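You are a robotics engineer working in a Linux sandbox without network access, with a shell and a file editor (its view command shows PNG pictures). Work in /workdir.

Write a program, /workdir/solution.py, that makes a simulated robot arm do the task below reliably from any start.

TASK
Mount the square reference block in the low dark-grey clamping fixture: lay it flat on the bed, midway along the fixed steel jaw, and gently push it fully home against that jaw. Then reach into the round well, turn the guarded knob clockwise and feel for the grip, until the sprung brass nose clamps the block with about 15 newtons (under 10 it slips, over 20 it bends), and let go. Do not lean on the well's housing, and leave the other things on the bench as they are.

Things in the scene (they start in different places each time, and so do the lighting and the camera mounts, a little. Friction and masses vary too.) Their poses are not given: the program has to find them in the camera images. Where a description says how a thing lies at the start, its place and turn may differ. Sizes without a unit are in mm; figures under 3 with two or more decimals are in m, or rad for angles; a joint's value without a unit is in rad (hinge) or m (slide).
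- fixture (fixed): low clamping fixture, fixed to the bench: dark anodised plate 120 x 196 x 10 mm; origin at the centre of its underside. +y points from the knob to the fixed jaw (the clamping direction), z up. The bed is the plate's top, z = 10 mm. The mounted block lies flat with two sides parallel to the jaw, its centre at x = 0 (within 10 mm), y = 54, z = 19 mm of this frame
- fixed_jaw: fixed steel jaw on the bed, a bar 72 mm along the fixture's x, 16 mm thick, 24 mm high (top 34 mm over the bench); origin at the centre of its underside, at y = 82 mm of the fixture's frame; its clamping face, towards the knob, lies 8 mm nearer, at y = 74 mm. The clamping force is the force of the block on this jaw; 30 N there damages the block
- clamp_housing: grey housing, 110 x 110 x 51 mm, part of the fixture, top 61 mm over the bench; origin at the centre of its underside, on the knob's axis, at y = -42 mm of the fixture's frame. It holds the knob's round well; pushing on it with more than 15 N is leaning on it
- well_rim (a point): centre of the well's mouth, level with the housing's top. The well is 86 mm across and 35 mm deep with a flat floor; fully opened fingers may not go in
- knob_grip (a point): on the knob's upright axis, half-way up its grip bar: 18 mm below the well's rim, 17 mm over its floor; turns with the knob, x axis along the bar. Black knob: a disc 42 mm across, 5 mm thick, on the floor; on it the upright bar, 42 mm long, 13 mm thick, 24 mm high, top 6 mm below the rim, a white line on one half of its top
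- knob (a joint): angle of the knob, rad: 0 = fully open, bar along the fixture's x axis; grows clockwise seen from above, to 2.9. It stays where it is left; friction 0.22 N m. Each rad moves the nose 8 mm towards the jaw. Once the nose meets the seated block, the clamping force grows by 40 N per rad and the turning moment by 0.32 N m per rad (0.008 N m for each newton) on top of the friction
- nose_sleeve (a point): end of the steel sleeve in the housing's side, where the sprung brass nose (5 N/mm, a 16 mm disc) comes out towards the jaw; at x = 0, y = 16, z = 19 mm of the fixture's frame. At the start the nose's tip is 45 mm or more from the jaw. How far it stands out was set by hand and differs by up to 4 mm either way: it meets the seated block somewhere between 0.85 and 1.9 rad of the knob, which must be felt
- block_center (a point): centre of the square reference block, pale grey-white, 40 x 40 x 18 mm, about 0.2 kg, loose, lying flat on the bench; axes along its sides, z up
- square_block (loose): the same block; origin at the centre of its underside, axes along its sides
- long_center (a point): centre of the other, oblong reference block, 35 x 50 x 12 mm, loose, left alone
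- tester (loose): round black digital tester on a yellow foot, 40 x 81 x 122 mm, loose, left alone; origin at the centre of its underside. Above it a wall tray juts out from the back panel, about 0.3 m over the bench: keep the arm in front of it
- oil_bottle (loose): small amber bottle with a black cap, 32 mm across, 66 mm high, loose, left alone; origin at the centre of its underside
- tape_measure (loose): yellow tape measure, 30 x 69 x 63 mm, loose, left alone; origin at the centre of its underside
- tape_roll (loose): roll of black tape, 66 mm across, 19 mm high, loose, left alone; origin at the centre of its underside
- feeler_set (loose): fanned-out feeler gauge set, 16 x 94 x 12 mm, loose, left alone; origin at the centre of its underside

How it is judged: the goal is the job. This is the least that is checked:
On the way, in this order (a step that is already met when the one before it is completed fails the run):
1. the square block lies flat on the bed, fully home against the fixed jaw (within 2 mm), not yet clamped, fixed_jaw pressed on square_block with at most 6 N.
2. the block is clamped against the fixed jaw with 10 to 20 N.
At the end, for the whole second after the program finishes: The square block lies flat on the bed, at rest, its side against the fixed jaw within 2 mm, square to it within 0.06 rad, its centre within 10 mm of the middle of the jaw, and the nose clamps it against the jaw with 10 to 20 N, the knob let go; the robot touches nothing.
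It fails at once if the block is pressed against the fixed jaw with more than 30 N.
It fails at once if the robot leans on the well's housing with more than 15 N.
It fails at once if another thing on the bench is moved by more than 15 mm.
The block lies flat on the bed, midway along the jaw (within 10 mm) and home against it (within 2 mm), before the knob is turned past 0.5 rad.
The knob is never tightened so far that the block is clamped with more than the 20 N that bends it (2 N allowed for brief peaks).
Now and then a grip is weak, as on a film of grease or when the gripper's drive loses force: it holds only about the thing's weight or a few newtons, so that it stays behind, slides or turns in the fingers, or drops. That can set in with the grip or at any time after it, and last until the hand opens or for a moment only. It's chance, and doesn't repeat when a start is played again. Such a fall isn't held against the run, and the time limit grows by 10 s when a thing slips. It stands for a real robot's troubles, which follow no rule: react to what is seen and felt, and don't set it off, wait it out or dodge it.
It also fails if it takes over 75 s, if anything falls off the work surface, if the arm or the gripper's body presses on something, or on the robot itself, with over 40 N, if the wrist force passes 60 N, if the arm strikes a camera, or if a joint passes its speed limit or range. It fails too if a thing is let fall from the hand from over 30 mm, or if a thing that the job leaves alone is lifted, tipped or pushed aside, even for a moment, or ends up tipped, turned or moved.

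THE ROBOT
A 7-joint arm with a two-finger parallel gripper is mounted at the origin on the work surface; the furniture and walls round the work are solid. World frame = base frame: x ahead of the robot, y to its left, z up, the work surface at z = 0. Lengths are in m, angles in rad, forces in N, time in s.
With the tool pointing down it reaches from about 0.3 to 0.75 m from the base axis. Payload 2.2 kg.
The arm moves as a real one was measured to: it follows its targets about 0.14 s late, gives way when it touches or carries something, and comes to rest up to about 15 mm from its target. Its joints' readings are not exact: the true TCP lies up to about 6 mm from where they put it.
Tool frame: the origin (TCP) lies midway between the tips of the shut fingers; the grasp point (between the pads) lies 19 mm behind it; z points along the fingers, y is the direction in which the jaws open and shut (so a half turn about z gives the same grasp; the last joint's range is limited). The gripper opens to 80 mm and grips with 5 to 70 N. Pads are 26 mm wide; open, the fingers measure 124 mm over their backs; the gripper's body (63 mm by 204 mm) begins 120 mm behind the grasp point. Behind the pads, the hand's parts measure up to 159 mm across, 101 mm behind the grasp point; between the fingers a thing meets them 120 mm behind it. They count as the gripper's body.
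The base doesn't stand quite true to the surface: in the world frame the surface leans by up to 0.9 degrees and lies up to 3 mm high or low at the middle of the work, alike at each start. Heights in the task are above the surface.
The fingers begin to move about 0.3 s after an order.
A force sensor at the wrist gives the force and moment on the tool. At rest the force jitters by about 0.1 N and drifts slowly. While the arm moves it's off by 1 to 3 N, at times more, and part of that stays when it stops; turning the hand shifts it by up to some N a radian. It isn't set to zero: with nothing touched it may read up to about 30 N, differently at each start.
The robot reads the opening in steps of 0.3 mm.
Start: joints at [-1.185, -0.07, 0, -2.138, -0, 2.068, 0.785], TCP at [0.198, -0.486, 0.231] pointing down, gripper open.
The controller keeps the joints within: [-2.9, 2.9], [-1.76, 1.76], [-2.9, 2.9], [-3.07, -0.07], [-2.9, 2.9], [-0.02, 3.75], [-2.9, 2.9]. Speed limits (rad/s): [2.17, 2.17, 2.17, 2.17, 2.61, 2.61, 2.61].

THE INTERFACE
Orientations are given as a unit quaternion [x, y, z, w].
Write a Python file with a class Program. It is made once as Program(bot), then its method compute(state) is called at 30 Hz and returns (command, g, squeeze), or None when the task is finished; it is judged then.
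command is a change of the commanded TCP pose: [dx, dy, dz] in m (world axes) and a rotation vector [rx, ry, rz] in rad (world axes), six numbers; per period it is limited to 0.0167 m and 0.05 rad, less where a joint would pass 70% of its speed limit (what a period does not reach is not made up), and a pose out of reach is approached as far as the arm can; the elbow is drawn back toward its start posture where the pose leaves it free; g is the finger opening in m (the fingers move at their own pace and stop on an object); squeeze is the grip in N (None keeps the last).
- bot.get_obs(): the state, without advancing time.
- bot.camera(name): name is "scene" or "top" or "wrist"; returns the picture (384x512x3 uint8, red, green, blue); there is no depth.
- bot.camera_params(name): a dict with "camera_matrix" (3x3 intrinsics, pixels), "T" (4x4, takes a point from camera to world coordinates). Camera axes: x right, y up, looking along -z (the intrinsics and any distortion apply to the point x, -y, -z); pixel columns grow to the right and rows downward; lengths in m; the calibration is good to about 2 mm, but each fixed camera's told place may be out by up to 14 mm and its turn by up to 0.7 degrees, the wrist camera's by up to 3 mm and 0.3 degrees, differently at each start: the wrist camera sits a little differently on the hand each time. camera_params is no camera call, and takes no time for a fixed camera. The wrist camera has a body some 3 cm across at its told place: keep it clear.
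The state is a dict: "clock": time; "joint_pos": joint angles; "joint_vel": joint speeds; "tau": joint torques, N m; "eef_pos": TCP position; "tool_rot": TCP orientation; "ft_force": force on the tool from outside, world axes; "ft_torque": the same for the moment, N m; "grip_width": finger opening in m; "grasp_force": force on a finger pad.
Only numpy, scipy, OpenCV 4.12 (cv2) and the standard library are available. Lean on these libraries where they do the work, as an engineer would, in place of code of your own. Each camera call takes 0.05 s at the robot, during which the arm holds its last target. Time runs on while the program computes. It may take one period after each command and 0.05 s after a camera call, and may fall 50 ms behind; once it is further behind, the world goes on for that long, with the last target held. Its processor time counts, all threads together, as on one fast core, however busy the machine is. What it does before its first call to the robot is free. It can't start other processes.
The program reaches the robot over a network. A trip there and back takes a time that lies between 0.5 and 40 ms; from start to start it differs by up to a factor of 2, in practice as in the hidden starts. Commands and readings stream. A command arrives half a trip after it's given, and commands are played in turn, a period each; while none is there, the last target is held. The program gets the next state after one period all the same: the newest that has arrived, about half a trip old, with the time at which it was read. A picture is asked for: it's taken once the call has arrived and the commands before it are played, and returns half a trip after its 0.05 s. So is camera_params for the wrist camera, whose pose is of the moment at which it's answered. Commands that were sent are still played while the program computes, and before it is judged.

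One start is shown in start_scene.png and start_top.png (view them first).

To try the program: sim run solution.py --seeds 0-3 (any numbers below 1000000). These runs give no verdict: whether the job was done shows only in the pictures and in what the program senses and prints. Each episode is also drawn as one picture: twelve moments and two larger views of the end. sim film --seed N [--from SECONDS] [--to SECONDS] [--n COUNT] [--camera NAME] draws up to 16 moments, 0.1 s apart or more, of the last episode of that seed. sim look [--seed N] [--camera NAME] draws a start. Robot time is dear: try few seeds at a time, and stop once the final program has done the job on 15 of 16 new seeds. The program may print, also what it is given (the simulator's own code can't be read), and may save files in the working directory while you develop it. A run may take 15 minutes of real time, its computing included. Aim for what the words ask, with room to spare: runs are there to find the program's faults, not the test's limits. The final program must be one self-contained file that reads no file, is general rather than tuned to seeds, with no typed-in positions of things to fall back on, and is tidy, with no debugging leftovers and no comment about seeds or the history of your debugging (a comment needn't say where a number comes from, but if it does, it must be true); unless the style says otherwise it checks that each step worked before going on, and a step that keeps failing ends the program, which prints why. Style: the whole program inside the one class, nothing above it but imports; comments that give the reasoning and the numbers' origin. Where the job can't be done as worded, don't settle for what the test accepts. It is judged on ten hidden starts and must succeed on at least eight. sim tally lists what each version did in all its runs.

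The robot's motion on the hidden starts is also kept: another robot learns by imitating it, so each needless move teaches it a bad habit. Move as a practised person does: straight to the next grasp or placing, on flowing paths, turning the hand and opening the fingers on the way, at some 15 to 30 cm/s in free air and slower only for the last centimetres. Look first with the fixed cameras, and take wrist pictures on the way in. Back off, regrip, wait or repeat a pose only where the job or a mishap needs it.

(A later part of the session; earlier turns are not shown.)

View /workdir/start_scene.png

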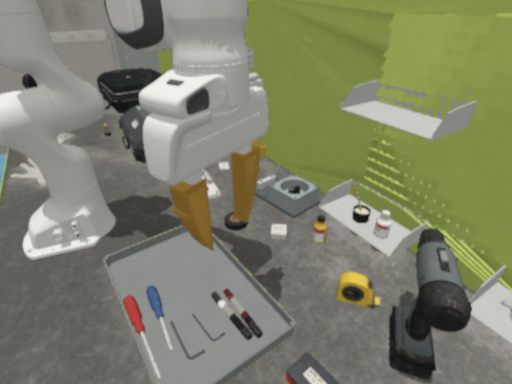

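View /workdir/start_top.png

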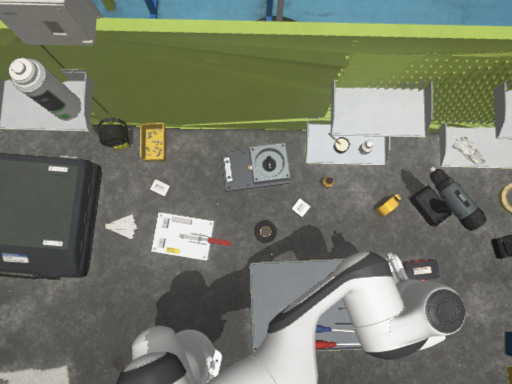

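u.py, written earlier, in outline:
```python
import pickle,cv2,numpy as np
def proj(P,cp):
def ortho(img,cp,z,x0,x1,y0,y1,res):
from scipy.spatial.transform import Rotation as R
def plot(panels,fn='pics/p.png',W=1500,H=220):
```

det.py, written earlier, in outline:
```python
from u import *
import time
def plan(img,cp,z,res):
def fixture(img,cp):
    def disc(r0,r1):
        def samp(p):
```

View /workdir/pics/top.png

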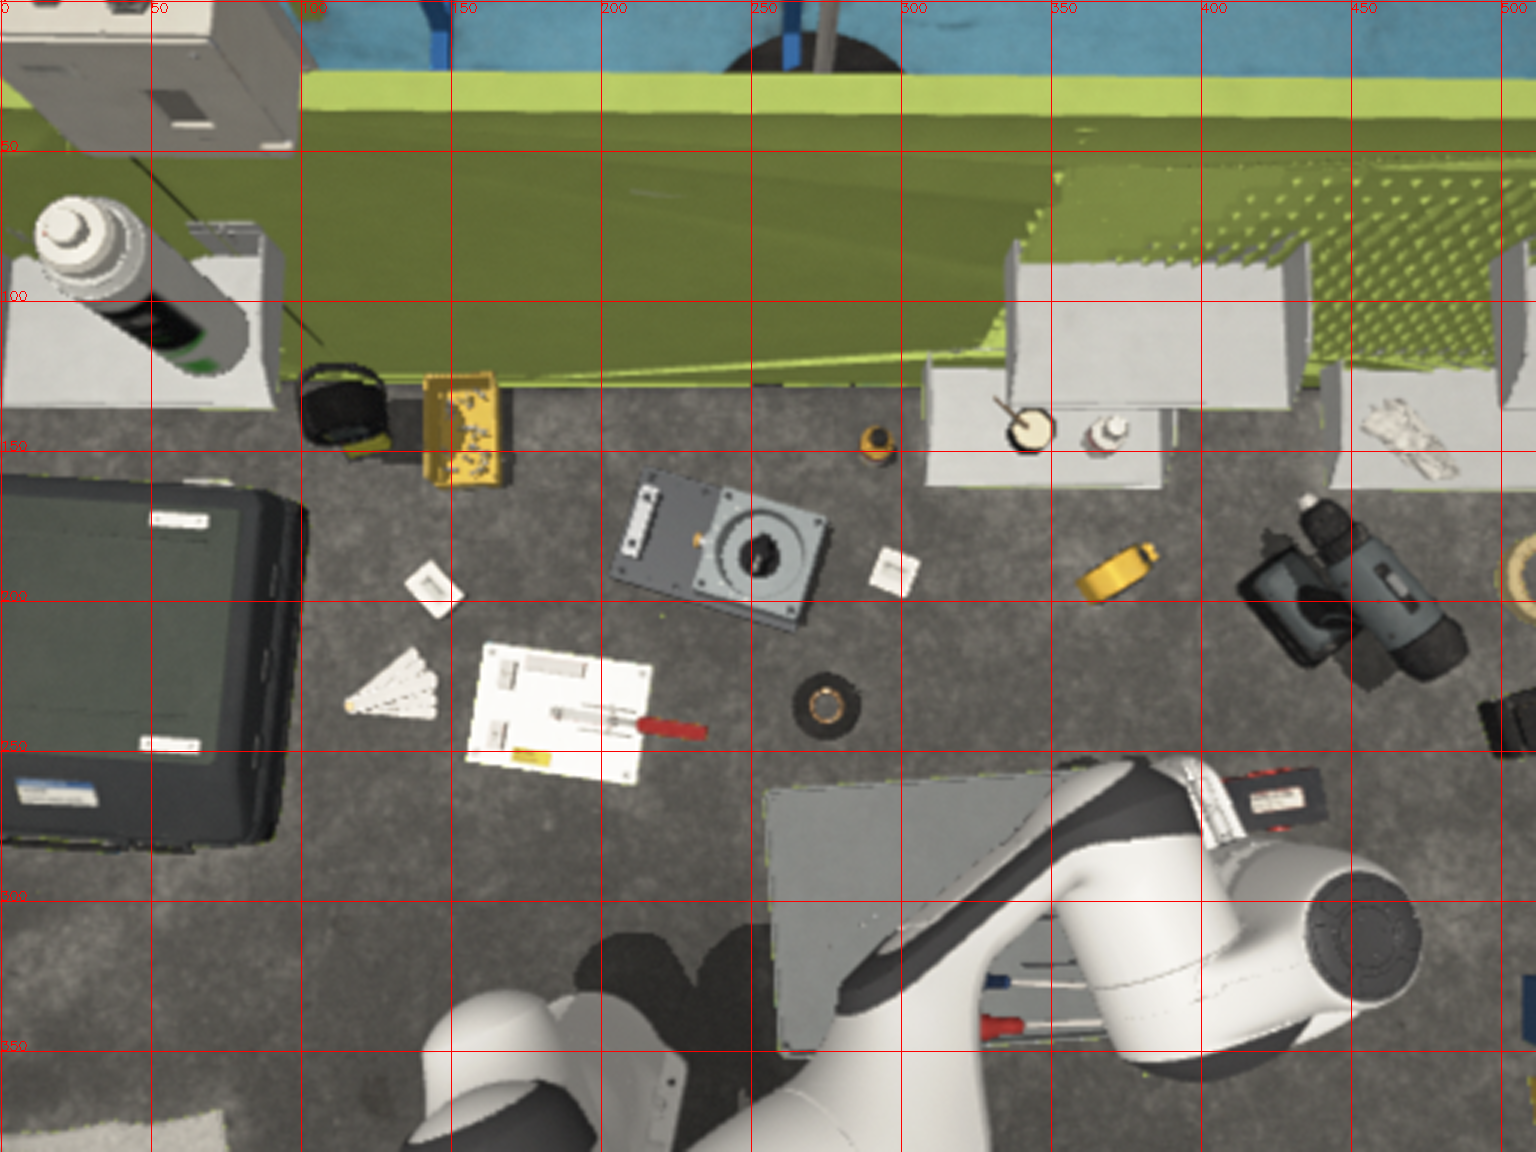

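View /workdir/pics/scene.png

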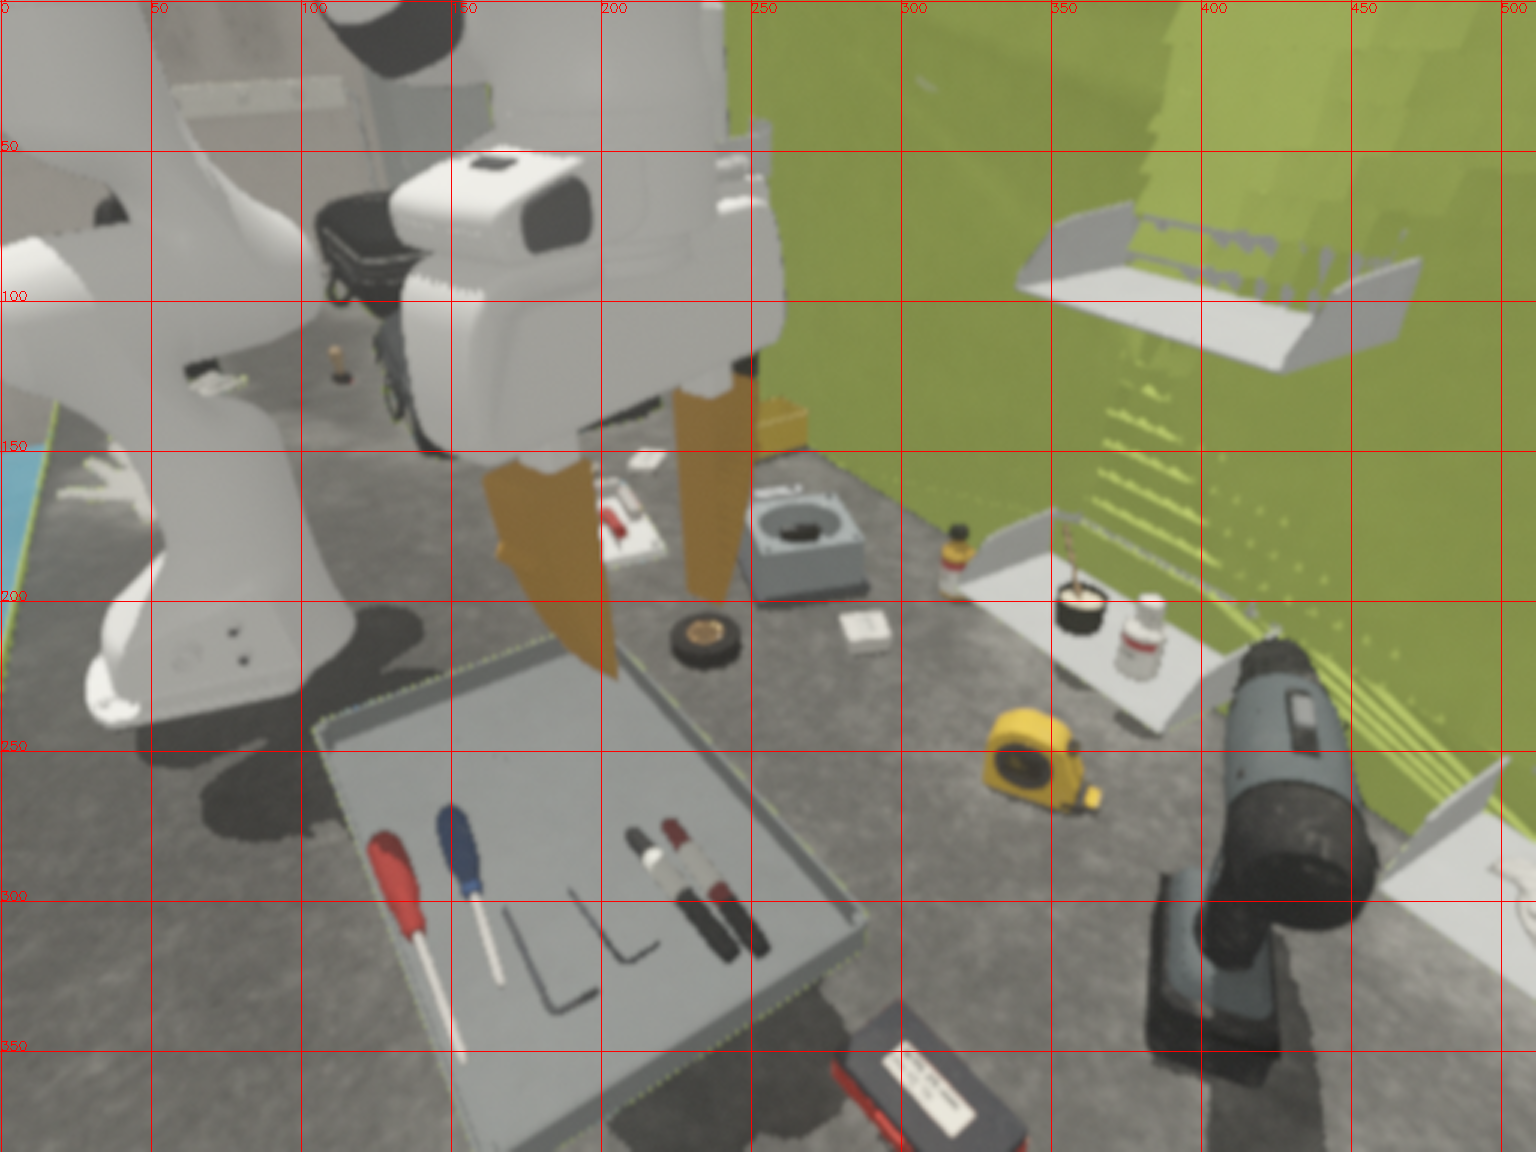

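```bash
cd /workdir; cat >> u.py <<'E'
def ray(uv,cp):
    d=np.linalg.inv(cp['camera_matrix'])@np.r_[uv,1];d=cp['T'][:3,:3]@(d*[1,-1,-1]);return cp['T'][:3,3],d/np.linalg.norm(d)
def onz(uv,cp,z):
    o,d=ray(uv,cp);return o+d*(z-o[2])/d[2]
def tri(*obs):
    A=np.zeros((3,3));b=np.zeros(3)
    for uv,cp in obs:
        o,d=ray(uv,cp);M=np.eye(3)-np.outer(d,d);A+=M;b+=M@o
    return np.linalg.solve(A,b)
E
python3 - <<'E'
from u import *
D=pickle.load(open('d/start0.pkl','rb'));T=D['top'][1];S=D['scene'][1]
for n,a,b in [('upper FL',(335,135),(338.5,96)),('upper FR',(430,136),(427,124)),('upper BL',(339,87),(373,88)),('low FL',(308,161),(318,196)),('low FR',(387,162),(386,244)),('low BLtop',(309,118),(351,169)),('bottle',(371.5,141.5),(383,199)),('stick',(331,132),(355,175)),('drilltip',(435,166),(424,211)),('drill back',(480,220),(440,295))]:
    print(n,tri((a,T),(b,S)))
print('left tray',onz((91,135),T,0.29),onz((1,135),T,0.29),onz((85,84),T,.29))
print('case',onz((102,170),T,0.08),onz((90,278),T,.08),onz((102,170),T,0.0))
from det import *
for s in range(12):
    D=pickle.load(open(f'd/start{s}.pkl','rb'))
    o=ortho(*D['top'],0.0,0.6,0.72,-0.2,0.05,0.001).astype(int)
    gr=(o[...,1]-o[...,2]>25).mean(1)
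    xw=0.72-0.001*np.nonzero(gr>.5)[0].max()
    f=fixture(*D['top'])[0]
    print(s,round(xw,3),'knob gap',round(xw-f[3],3),'seat gap',round(xw-f[3]+0.096*np.sin(f[5]),3))
log,pics=pickle.load(open('d/e473377.pkl','rb'))
print(onz((450,100),pics[6][1],0),onz((470,250),pics[6][1],0),onz((475,50),pics[7][1],0))
E
```

```text
upper FL [ 0.5744 -0.3526  0.3363]
upper FR [ 0.5718 -0.5752  0.3344]
upper BL [ 0.6849 -0.3608  0.3415]
low FL [ 0.5693 -0.3242  0.0485]
low FR [ 0.5669 -0.5585  0.0469]
low BLtop [ 0.6861 -0.3239  0.1004]
bottle [ 0.612  -0.4961  0.1179]
stick [ 0.6385 -0.3819  0.1219]
drilltip [ 0.5258 -0.6372  0.2015]
drill back [ 0.3875 -0.7537  0.1899]
left tray [0.5869 0.2339 0.29  ] [0.5876 0.4531 0.29  ] [0.7164 0.2541 0.29  ]
case [0.5396 0.2723 0.08  ] [0.2336 0.2939 0.08  ] [0.5546 0.2985 0.    ]
0 0.683 knob gap 0.183 seat gap 0.153
1 0.664 knob gap 0.116 seat gap 0.142
2 0.689 knob gap 0.15 seat gap 0.127
3 0.676 knob gap 0.107 seat gap 0.11
4 0.662 knob gap 0.135 seat gap 0.112
5 0.673 knob gap 0.137 seat gap 0.124
6 0.676 knob gap 0.149 seat gap 0.142
7 0.68 knob gap 0.135 seat gap 0.118
8 0.676 knob gap 0.107 seat gap 0.124
9 0.689 knob gap 0.171 seat gap 0.188
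10 0.674 knob gap 0.159 seat gap 0.139
11 0.658 knob gap 0.194 seat gap 0.171
[ 0.6765 -0.0061  0.    ] [ 0.682  -0.1914  0.    ] [0.6598 0.0306 0.    ]
```

```bash
cd /workdir; python3 - <<'E'
from u import *
log,pics=pickle.load(open('d/e473377.pkl','rb'))
z=lambda im,u0,v0,w,h,f:cv2.resize(im[v0:v0+h,u0:u0+w,::-1],None,fx=f,fy=f,interpolation=cv2.INTER_NEAREST)
D=pickle.load(open('d/start0.pkl','rb'))
a=np.hstack([z(pics[7][0],225,90,190,200,4),z(pics[14][0],150,20,190,200,4)])
b=np.hstack([z(pics[4][0],130,150,95,100,8),z(D['wrist'][0],150,190,190,200,4)[:800]]) if 0 else np.hstack([z(pics[3][0],135,150,95,80,8),z(D['wrist'][0],150,190,190,160,4)])
cv2.imwrite('pics/m.png',np.vstack([a,b]))
E
mkdir -p looks; time (for s in $(seq 100 139); do echo $s; done | xargs -P1 -I{} sh -c 'f=$(sim look --seed {} --camera top | sed "s/picture: //"); mv $f looks/{}.png')
```

View /workdir/pics/m.png

```text

real	2m36.990s
user	0m1.785s
sys	0m0.620s
```

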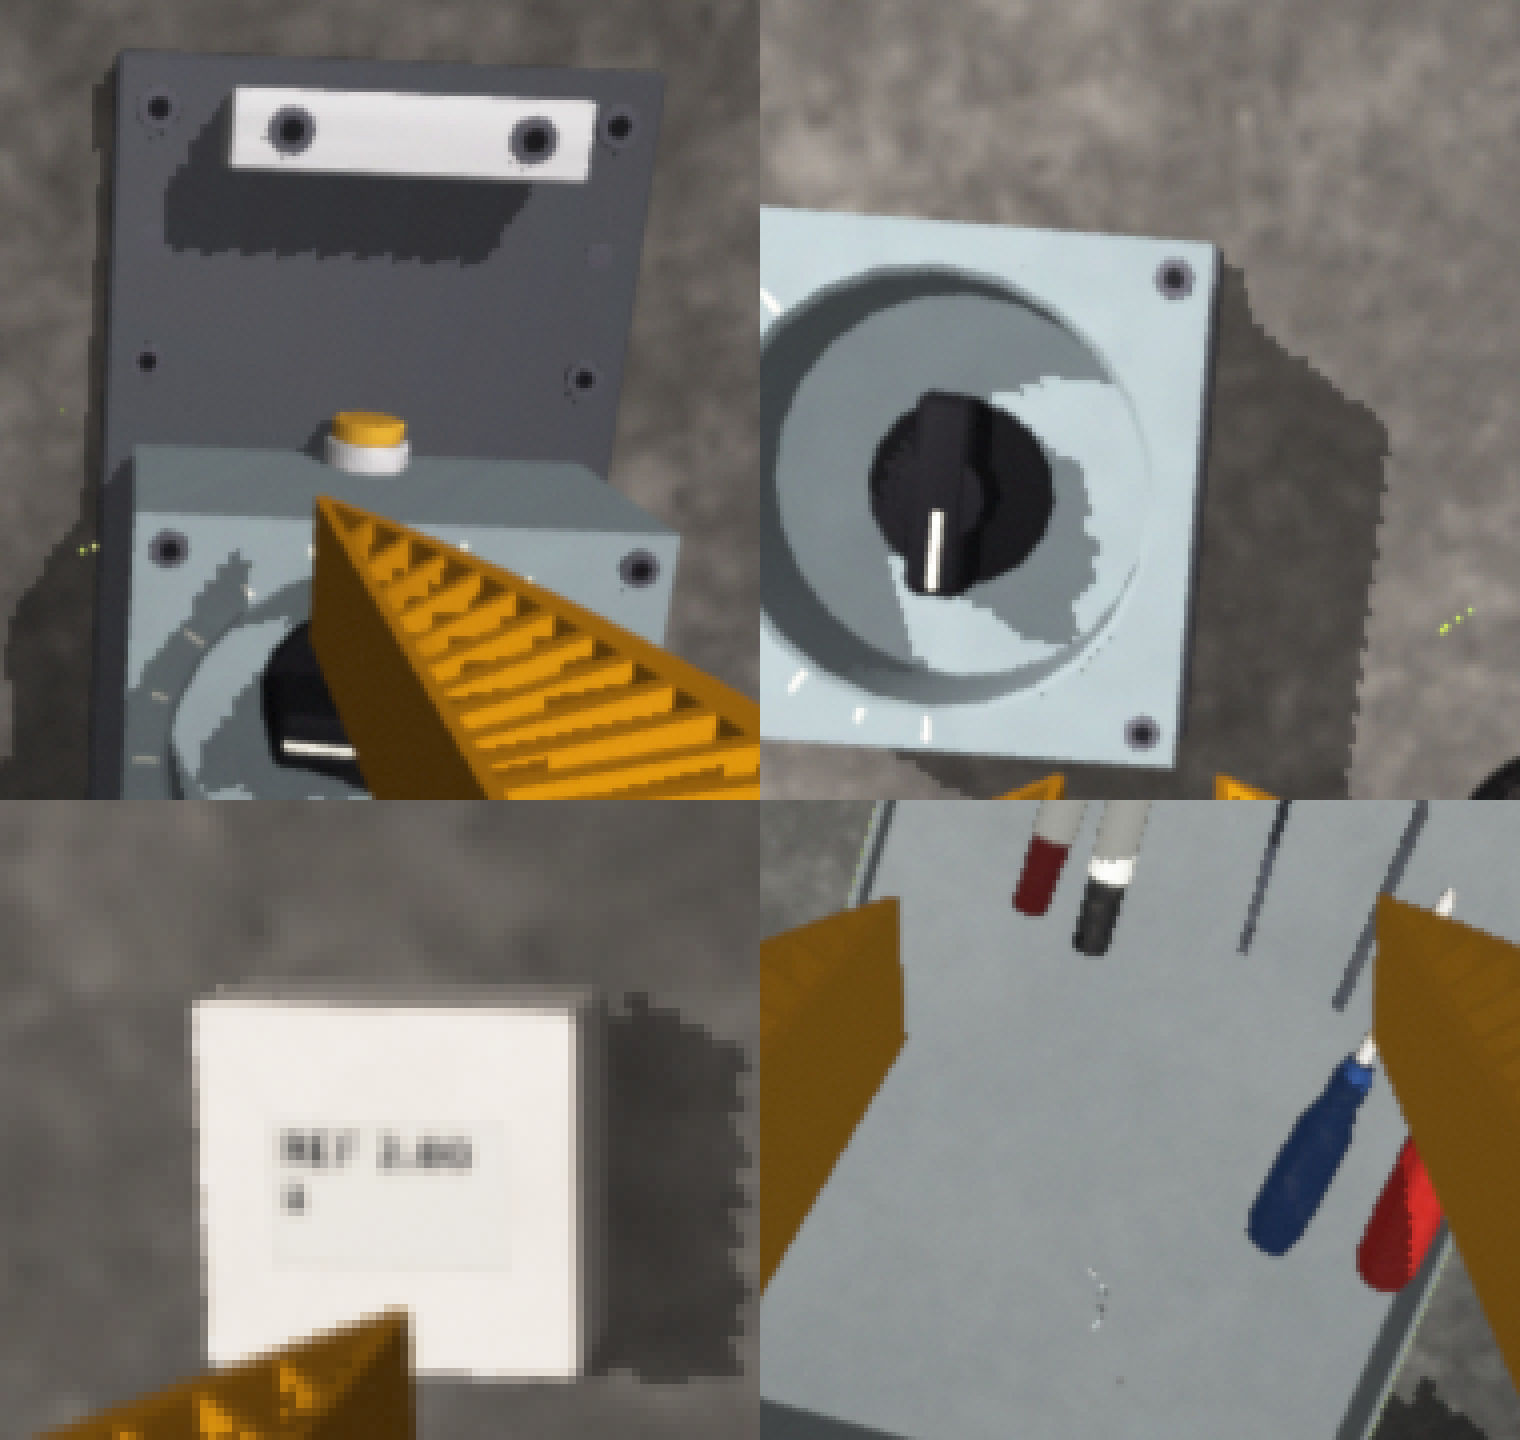

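```bash
cd /workdir; python3 - <<'E'
from det import *
cp=pickle.load(open('d/start0.pkl','rb'))['top'][1]
ims=[]
for s in range(100,140):
    im=cv2.imread(f'looks/{s}.png')
    if s==100: print(im.shape)
    im=cv2.resize(im,(512,384),interpolation=cv2.INTER_AREA)
    f=fixture(im,cp);b=blocks(im,cp)
    b=sorted(b,key=lambda b:abs(b[2]-42)+abs(b[3]-42))
    print(s,np.round([f[0][0],f[1][0],*f[0][3:5],(f[0][5]+3.14)%6.283-3.14],3),np.round(b[0][:4],3))
    ims.append(im[115:265,90:410])
cv2.imwrite('pics/m.png',np.vstack([np.hstack(ims[i:i+5]) for i in range(0,40,5)]))
E
```

View /workdir/pics/m.png

```text
(384, 512, 3)
100 [ 0.389  0.189  0.509 -0.049 -0.279] [ 0.432  0.228 41.969 41.224]
101 [0.477 0.461 0.707 0.413 1.536] [ 0.431 -0.442 41.199 41.813]
102 [ 0.361  0.171  0.542 -0.115 -0.105] [ 0.386 -0.312 41.924 42.296]
103 [ 0.427  0.188  0.53  -0.19   0.209] [ 0.611  0.051 41.476 41.922]
104 [ 0.407  0.27   0.503 -0.115 -0.209] [ 0.517  0.117 42.538 41.99 ]
105 [ 0.294  0.145  0.539 -0.139  0.035] [ 0.503 -0.288 41.731 41.731]
106 [ 0.509  0.218  0.539 -0.136 -0.035] [ 0.457  0.192 43.213 42.258]
107 [ 0.546  0.202  0.56  -0.118  0.14 ] [ 0.509 -0.364 41.453 41.556]
108 [ 0.497  0.288  0.545 -0.202 -0.105] [ 0.355 -0.316 42.185 42.363]
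109 [ 0.468  0.22   0.497 -0.157 -0.105] [ 0.397  0.2   43.093 43.652]
110 [ 0.489  0.161  0.581 -0.145  0.   ] [ 0.464  0.155 41.501 41.421]
111 [ 0.459  0.234  0.551 -0.106  0.14 ] [ 0.468  0.098 43.338 41.803]
112 [ 0.455  0.158  0.551 -0.079 -0.279] [ 0.462  0.147 41.626 42.405]
113 [ 0.298  0.26   0.551 -0.124  0.035] [ 0.531 -0.392 41.658 41.552]
114 [ 0.347  0.081  0.56  -0.19   0.105] [ 0.513  0.058 41.246 41.76 ]
115 [ 0.416  0.115  0.59  -0.226  0.209] [ 0.418 -0.25  41.593 42.086]
116 [ 0.413  0.101  0.536 -0.094  0.244] [ 0.365 -0.232 42.167 41.855]
117 [ 0.557  0.157  0.5   -0.118 -0.07 ] [ 0.497 -0.284 41.591 42.485]
118 [ 0.413  0.156  0.509 -0.049 -0.174] [ 0.455 -0.388 41.591 41.144]
119 [ 0.394  0.173  0.572 -0.16  -0.209] [ 0.527  0.064 42.941 43.199]
120 [ 0.376  0.258  0.575 -0.202  0.105] [ 0.485  0.263 41.719 41.719]
121 [ 0.429  0.122  0.596 -0.088  0.07 ] [ 0.517 -0.323 39.    40.   ]
122 [ 0.431  0.249  0.545 -0.172 -0.139] [ 0.463  0.272 43.092 42.781]
123 [ 0.514  0.165  0.557 -0.088 -0.209] [ 0.483 -0.286 41.855 42.011]
124 [ 0.435  0.197  0.557 -0.166  0.14 ] [ 0.434  0.139 41.484 41.893]
125 [ 0.444  0.162  0.509 -0.151 -0.209] [ 0.443 -0.485 41.924 42.172]
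126 [ 0.588  0.15   0.548 -0.118  0.314] [ 0.527  0.124 43.046 42.609]
127 [ 0.498  0.184  0.572 -0.211  0.244] [ 0.405  0.192 42.314 41.765]
128 [ 0.514  0.243  0.593 -0.184 -0.035] [ 0.558  0.072 42.714 41.731]
129 [ 0.405  0.135  0.533 -0.073  0.175] [ 0.479 -0.243 42.806 42.806]
130 [ 0.345  0.198  0.512 -0.154 -0.035] [ 0.506  0.219 41.965 41.733]
131 [ 0.353  0.211  0.512 -0.061 -0.244] [ 0.411  0.208 41.624 41.23 ]
132 [ 0.529  0.171  0.545 -0.088  0.209] [ 0.512  0.187 43.38  41.591]
133 [ 0.612  0.161  0.593 -0.058  0.07 ] [ 0.514 -0.381 41.428 42.048]
134 [ 0.425  0.26   0.482 -0.229  0.175] [ 0.468  0.097 42.017 42.017]
135 [ 0.417  0.087  0.584 -0.214  0.279] [ 0.543  0.111 41.035 41.5  ]
136 [ 0.431  0.186  0.536 -0.088 -0.105] [ 0.559 -0.202 40.798 40.798]
137 [ 0.487  0.285  0.599 -0.154  0.07 ] [ 0.494  0.212 42.    42.   ]
138 [ 0.414  0.164  0.569 -0.19   0.279] [ 0.406 -0.208 41.823 41.917]
139 [ 0.397  0.184  0.47  -0.175 -0.279] [ 0.514 -0.376 42.157 42.157]
```

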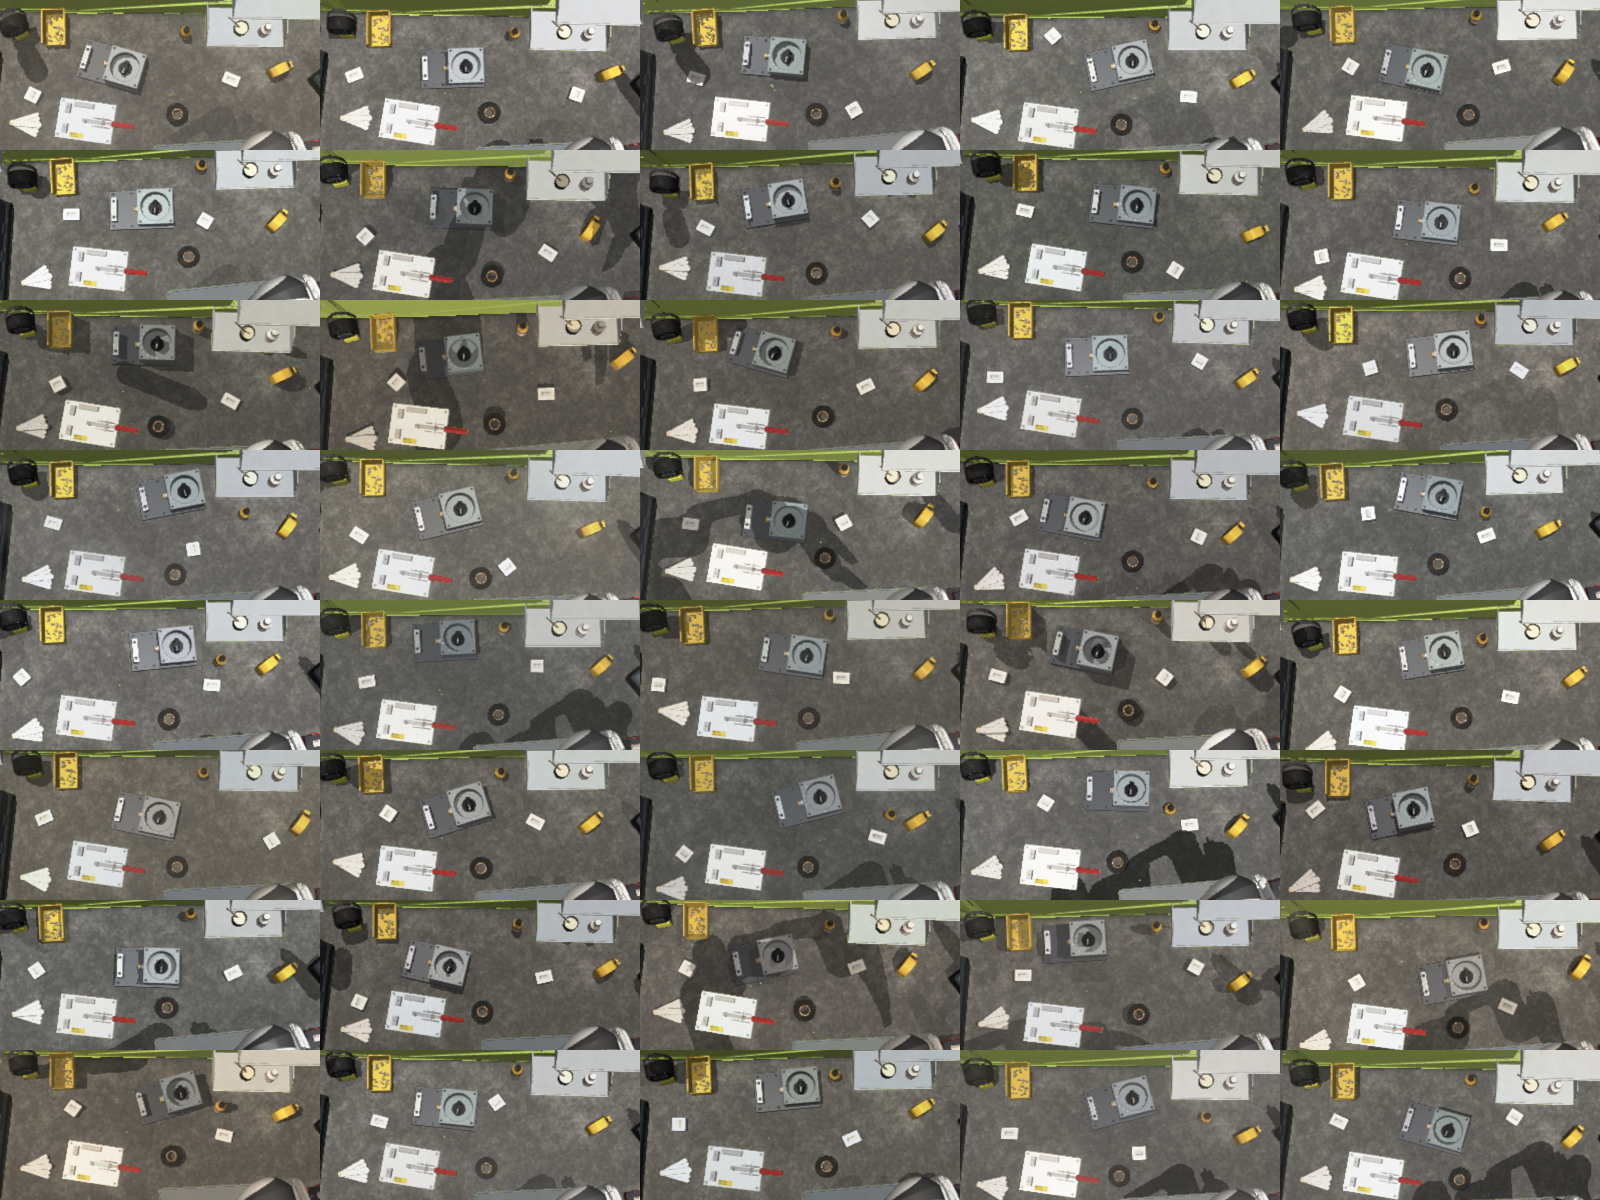

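```bash
cd /workdir; python3 - <<'E'
from det import *
from scipy.ndimage import map_coordinates as mc
cp=pickle.load(open('d/start0.pkl','rb'))['top'][1]
G=[]
for s in range(100,140):
    im=cv2.imread(f'looks/{s}.png')[...,::-1].copy()
    o=ortho(im,cp,0.0,0.6,0.74,-0.2,0.05,0.001).astype(int)
    gr=(o[...,1]-o[...,2]>25).mean(1)
    xw=0.74-0.001*np.nonzero(gr>.5)[0].max()
    f=fixture(im,cp)[0];b=sorted(blocks(im,cp),key=lambda b:abs(b[2]-42)+abs(b[3]-42))[0]
    G.append((s,xw-f[3],xw-f[3]+0.096*np.sin(f[5]),xw-b[0],b[1],b[4]))
G=np.array(G)
for k in (1,2,3): print(G[np.argsort(G[:,k])[:7]])
# fingertip corners
out=[]
for s in range(12):
    D=pickle.load(open(f'd/start{s}.pkl','rb'));im,cp=D['wrist'];st=D['st']
    im=im.astype(float);o=(im[...,0]+im[...,1])/2-im[...,2]
    m=((o>25)&(im[...,1]>im[...,2]*1.8)&(im[...,1]>0.45*im[...,0])).astype(np.uint8)
    row=[]
    b=im[...,2]
    for sg,u0 in((1,150),(-1,340)):
        n,l=cv2.connectedComponents(m);mm=l==l[300,u0-sg*50]
        vs,us=np.nonzero(mm);v0=vs.min();ut=us[vs<v0+12].max() if sg>0 else us[vs<v0+12].min()
        def edge(p,d):
            t=np.arange(-4,4.01,.25);P=np.array(p)[None]+t[:,None]*d;y=mc(o,P.T[::-1],order=1);h=(y[:3].mean()+y[-3:].mean())/2
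            i=np.nonzero((y[:-1]>h)&(y[1:]<=h))[0]
            if len(i)==0: return [np.nan]*2
            i=i[0];return P[i]+(P[i+1]-P[i])*(y[i]-h)/(y[i]-y[i+1])
        def line(P):
            P=np.array(P);P=P[~np.isnan(P[:,0])];vx,vy,x,y=cv2.fitLine(P.astype(np.float32),cv2.DIST_L1,0,.01,.01).ravel();return np.array([vy,-vx,vx*y-vy*x])
        A=line([edge((ut,v),np.array([sg,0])) for v in range(v0+6,v0+30)])
        B=line([edge((u,vs[us==u].min()),np.array([0,-1])) for u in range(ut-sg*6,ut-sg*40,-sg)])
        C=line([edge((us[vs==v].max() if sg>0 else us[vs==v].min(),v),np.array([sg,0])) for v in range(v0+42,v0+80)])
        for L in (B,C): x=np.cross(A,L);row+=list(x[:2]/x[2])
        row+=[-B[0]/B[1],-C[0]/C[1]]
    out.append(row)
out=np.array(out);print(out);print(out.mean(0),out.std(0))
Rt=R.from_quat(st['tool_rot']).as_matrix();T=cp['T'].copy();T[:3,3]=Rt.T@(T[:3,3]-st['eef_pos']);T[:3,:3]=Rt.T@T[:3,:3];c={'T':T,'camera_matrix':cp['camera_matrix']}
m=out.mean(0)
for i in (0,2,6,8): print(onz(m[i:i+2],c,0)*1e3)
E
```

```text
[[101.      -0.03     0.0659   0.2455  -0.4416  70.71  ]
 [121.       0.084    0.0907   0.163   -0.3235  90.    ]
 [133.       0.084    0.0907   0.163   -0.3807  60.2551]
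 [115.       0.09     0.11     0.262   -0.2505   9.4623]
 [110.       0.093    0.093    0.2099   0.1549  28.6105]
 [137.       0.101    0.1077   0.206    0.212   90.    ]
 [124.       0.107    0.1204   0.2303   0.1389  58.6713]]
[[101.      -0.03     0.0659   0.2455  -0.4416  70.71  ]
 [119.       0.109    0.089    0.1544   0.064    7.4314]
 [121.       0.084    0.0907   0.163   -0.3235  90.    ]
 [133.       0.084    0.0907   0.163   -0.3807  60.2551]
 [110.       0.093    0.093    0.2099   0.1549  28.6105]
 [112.       0.12     0.0935   0.2087   0.1467   4.9697]
 [137.       0.101    0.1077   0.206    0.212   90.    ]]
[[103.       0.141    0.161    0.0603   0.0513  41.9872]
 [136.       0.16     0.15     0.137   -0.2024  34.992 ]
 [128.       0.113    0.1096   0.1482   0.0722  58.3925]
 [119.       0.109    0.089    0.1544   0.064    7.4314]
 [139.       0.2      0.1735   0.1562  -0.3762  56.3099]
 [135.       0.118    0.1445   0.1594   0.1105  54.4623]
 [121.       0.084    0.0907   0.163   -0.3235  90.    ]]
[[183.6689 212.7624 185.9365 249.4801  -0.357   -1.7657 303.8924 212.2778 302.7131 246.7339   0.3935   2.9129]
 [179.5792 211.8942 181.8686 248.6187  -0.3525  -1.6359 299.3605 211.3347 298.49   249.3466   0.4066   2.5916]
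 [184.1242 212.6386 185.7692 249.2218  -0.3549  -1.7241 302.8585 212.7712 302.2813 249.0542   0.4023   2.8519]
 [182.2684 210.1159 184.4132 247.2499  -0.3469  -1.6865 302.9706 210.2685 301.8306 244.6117   0.3831   2.9517]
 [183.6819 208.3401 185.6907 244.7209  -0.3421  -1.6613 301.9396 207.7937 300.88   242.4718   0.3814   2.6765]
 [184.8796 206.1575 185.5565 243.78    -0.3268  -1.646  302.8442 206.2195 303.2162 243.7921   0.3729   2.5232]
 [183.1735 211.5776 185.6487 247.8736  -0.3511  -1.7236 303.9503 211.0113 304.0568 248.3719   0.383    2.7387]
 [181.4703 210.6861 183.6358 247.4064  -0.3456  -1.6364 301.1241 210.0898 301.076  247.2101   0.3915   2.7426]
 [181.4623 210.7062 183.5041 247.6362  -0.361   -1.6322 300.6739 210.9631 301.2284 250.1713   0.4016   2.7771]
 [184.5778 209.8084 186.6431 246.7488  -0.3623  -1.718  313.089  213.1957 305.0021 248.5484   0.3968   2.8623]
 [180.4497 211.6862 182.7362 247.8638  -0.3479  -1.6642 299.3626 211.4321 298.3297 246.4451   0.399    2.9382]
 [185.0258 212.7721 186.8877 249.0875  -0.3534  -1.7336 303.7987 212.7757 302.5428 248.7987   0.406    2.6421]]
[182.8634 210.7621 184.8575 247.474   -0.3501  -1.6856 302.9887 210.8444 301.8039 247.1296   0.3931   2.7674] [1.7213 1.8878 1.5294 1.6618 0.0091 0.0438 3.4242 1.9843 1.9076 2.3097 0.0104 0.1343]
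[ 13.013  -39.2443   0.    ]
[-13.4748 -39.3554   0.    ]
[12.8862 41.7704  0.    ]
[-13.3016  41.9212   0.    ]
```

```bash
cd /workdir; cat > ex2.py <<'E'
import numpy as np, cv2, pickle
from scipy.spatial.transform import Rotation as R
class Program:
    def __init__(s,bot):
        s.bot=bot;s.g=s.run();s.log=[];s.pics=[];s.open=0.08;s.strokes=[];s.ref=None
    def rot(s,p): return R.from_rotvec([p[3],p[4],0])*R.from_rotvec([0,0,p[5]])*R.from_quat([1,0,0,0])
    def pose(s,st,near):
        M=R.from_quat(st['tool_rot']);z=M.apply([0,0,1]);l=np.array([z[1],-z[0],0]);l*=1/np.sinc(np.arcsin(np.linalg.norm(l))/np.pi)
        x=(R.from_rotvec(-l)*M).apply([1,0,0]);y=np.arctan2(x[1],x[0])
        return np.r_[st['eef_pos'],l[:2],near+(y-near+np.pi)%(2*np.pi)-np.pi]
    def compute(s,st):
        s.st=st
        if s.ref is None:
            s.ref=s.pose(st,0);s.goal=s.ref.copy();s.cmd=s.ref.copy();s.b=np.zeros(6);s.hist=[s.ref.copy()]*4;s.exp=s.ref.copy();s.gain=np.ones(6)*2.5
        s.x=s.pose(st,s.ref[5])
        try: next(s.g)
        except StopIteration:
            pickle.dump((s.log,s.pics),open(f'/workdir/d/ex2.pkl','wb'));return None
        s.exp+=(s.hist[-3]-s.exp)*0.25
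        s.b+=s.gain*(s.exp-s.x)/30
        s.ref=s.goal.copy()
        for k in s.strokes:
            k[1]+=1/30;x=np.clip(k[1]/k[2],0,1);s.ref-=k[0]*(1-(10*x**3-15*x**4+6*x**5))
        s.strokes=[k for k in s.strokes if k[1]<k[2]]
        s.hist=s.hist[1:]+[s.ref.copy()]
        c=s.ref+s.b;d=np.r_[c[:3]-s.cmd[:3],(s.rot(c)*s.rot(s.cmd).inv()).as_rotvec()];s.cmd=c
        s.log.append((st,s.ref.copy(),s.b.copy(),s.exp.copy(),s.x.copy()))
        return d,s.open,20
    def aim(s,g,T):
        g=np.array(g,float);s.strokes.append([g-s.goal,0,T]);s.goal=g
    def move(s,g,T,hold=0.):
        s.aim(g,T)
        for i in range(int((T+hold)*30)): yield
    def probe(s,d,v,lim):
        f0=np.mean([l[0]['ft_force'] for l in s.log[-5:]],0);s.gain[:3]=2.5*(1-np.abs(d))
        for i in range(int(lim/v*30)):
            s.goal[:3]+=np.array(d)*v/30
            yield
            if -(s.st['ft_force']-f0)@d>8: break
        for i in range(12): yield
        print(s.x,s.st['ft_force']-f0)
        s.gain[:]=2.5
    def run(s):
        h=np.pi/2
        yield from s.move([0.565,0.02,0.075,0,0,h],3.,1.)
        yield from s.probe([1,0,0],0.015,0.07)
        yield from s.move([0.565,-0.18,0.075,0,0,h],1.5,.7)
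        yield from s.probe([1,0,0],0.015,0.07)
        yield from s.move([0.565,-0.18,0.075,0,0,h],.7,.3)
        yield from s.move([0.57,-0.18,0.03,0,0,h],1.,.7)
        yield from s.probe([1,0,0],0.015,0.06)
        yield from s.move([0.565,-0.18,0.03,0,0,h],.7,.3)
        yield from s.probe([0,0,-1],0.02,0.05)
        yield from s.move([0.565,-0.18,0.03,0,0,h],.7,1)
E
sim run ex2.py --seeds 11; python3 - <<'E'
from u import *
log,pics=pickle.load(open('d/ex2.pkl','rb'))
t=np.array([l[0]['clock'] for l in log]);A=lambda i:np.array([l[i] for l in log])
G=lambda k:np.array([l[0][k] for l in log])
plot([('x',t,A(4)[:,:3]),('x-exp mm',t,np.clip((A(4)-A(3))[:,:3]*1e3,-8,8)),('b',t,A(2)[:,:3]*1e3),('rot err',t,(A(4)-A(3))[:,3:]),('b rot',t,A(2)[:,3:]),('F',t,G('ft_force')-G('ft_force')[0]),('M',t,G('ft_torque')-G('ft_torque')[0])])
E
```

View /workdir/pics/p.png

```text
seed 11: ran (24.38 s)
  peaks (forces smoothed over 0.04 s; joint_speed as a share of its limit): {'wrist_N': 27.1, 'joint_speed': 0.32}
  printed:
    [ 5.89035771e-01  2.00660383e-02  7.53068251e-02 -2.29416828e-04
      9.25109571e-03  1.57097965e+00] [-7.43668718  0.02435891  1.67686214]
    [ 0.58748598 -0.1799899   0.07521815  0.0019384   0.00935853  1.57106801] [-8.99604405  0.86899157  1.92429535]
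    [ 0.58797163 -0.1800626   0.02978533  0.00381721  0.00818373  1.57088872] [-9.94940157  1.34015992 -3.28387416]
    [ 0.57290865 -0.18024855  0.03018217 -0.0042958  -0.01873412  1.56942149] [11.72236757  1.09963658  9.62736461]
seed 11 drawn, picture: /workdir/pics/film_25_11.png
1 run
```

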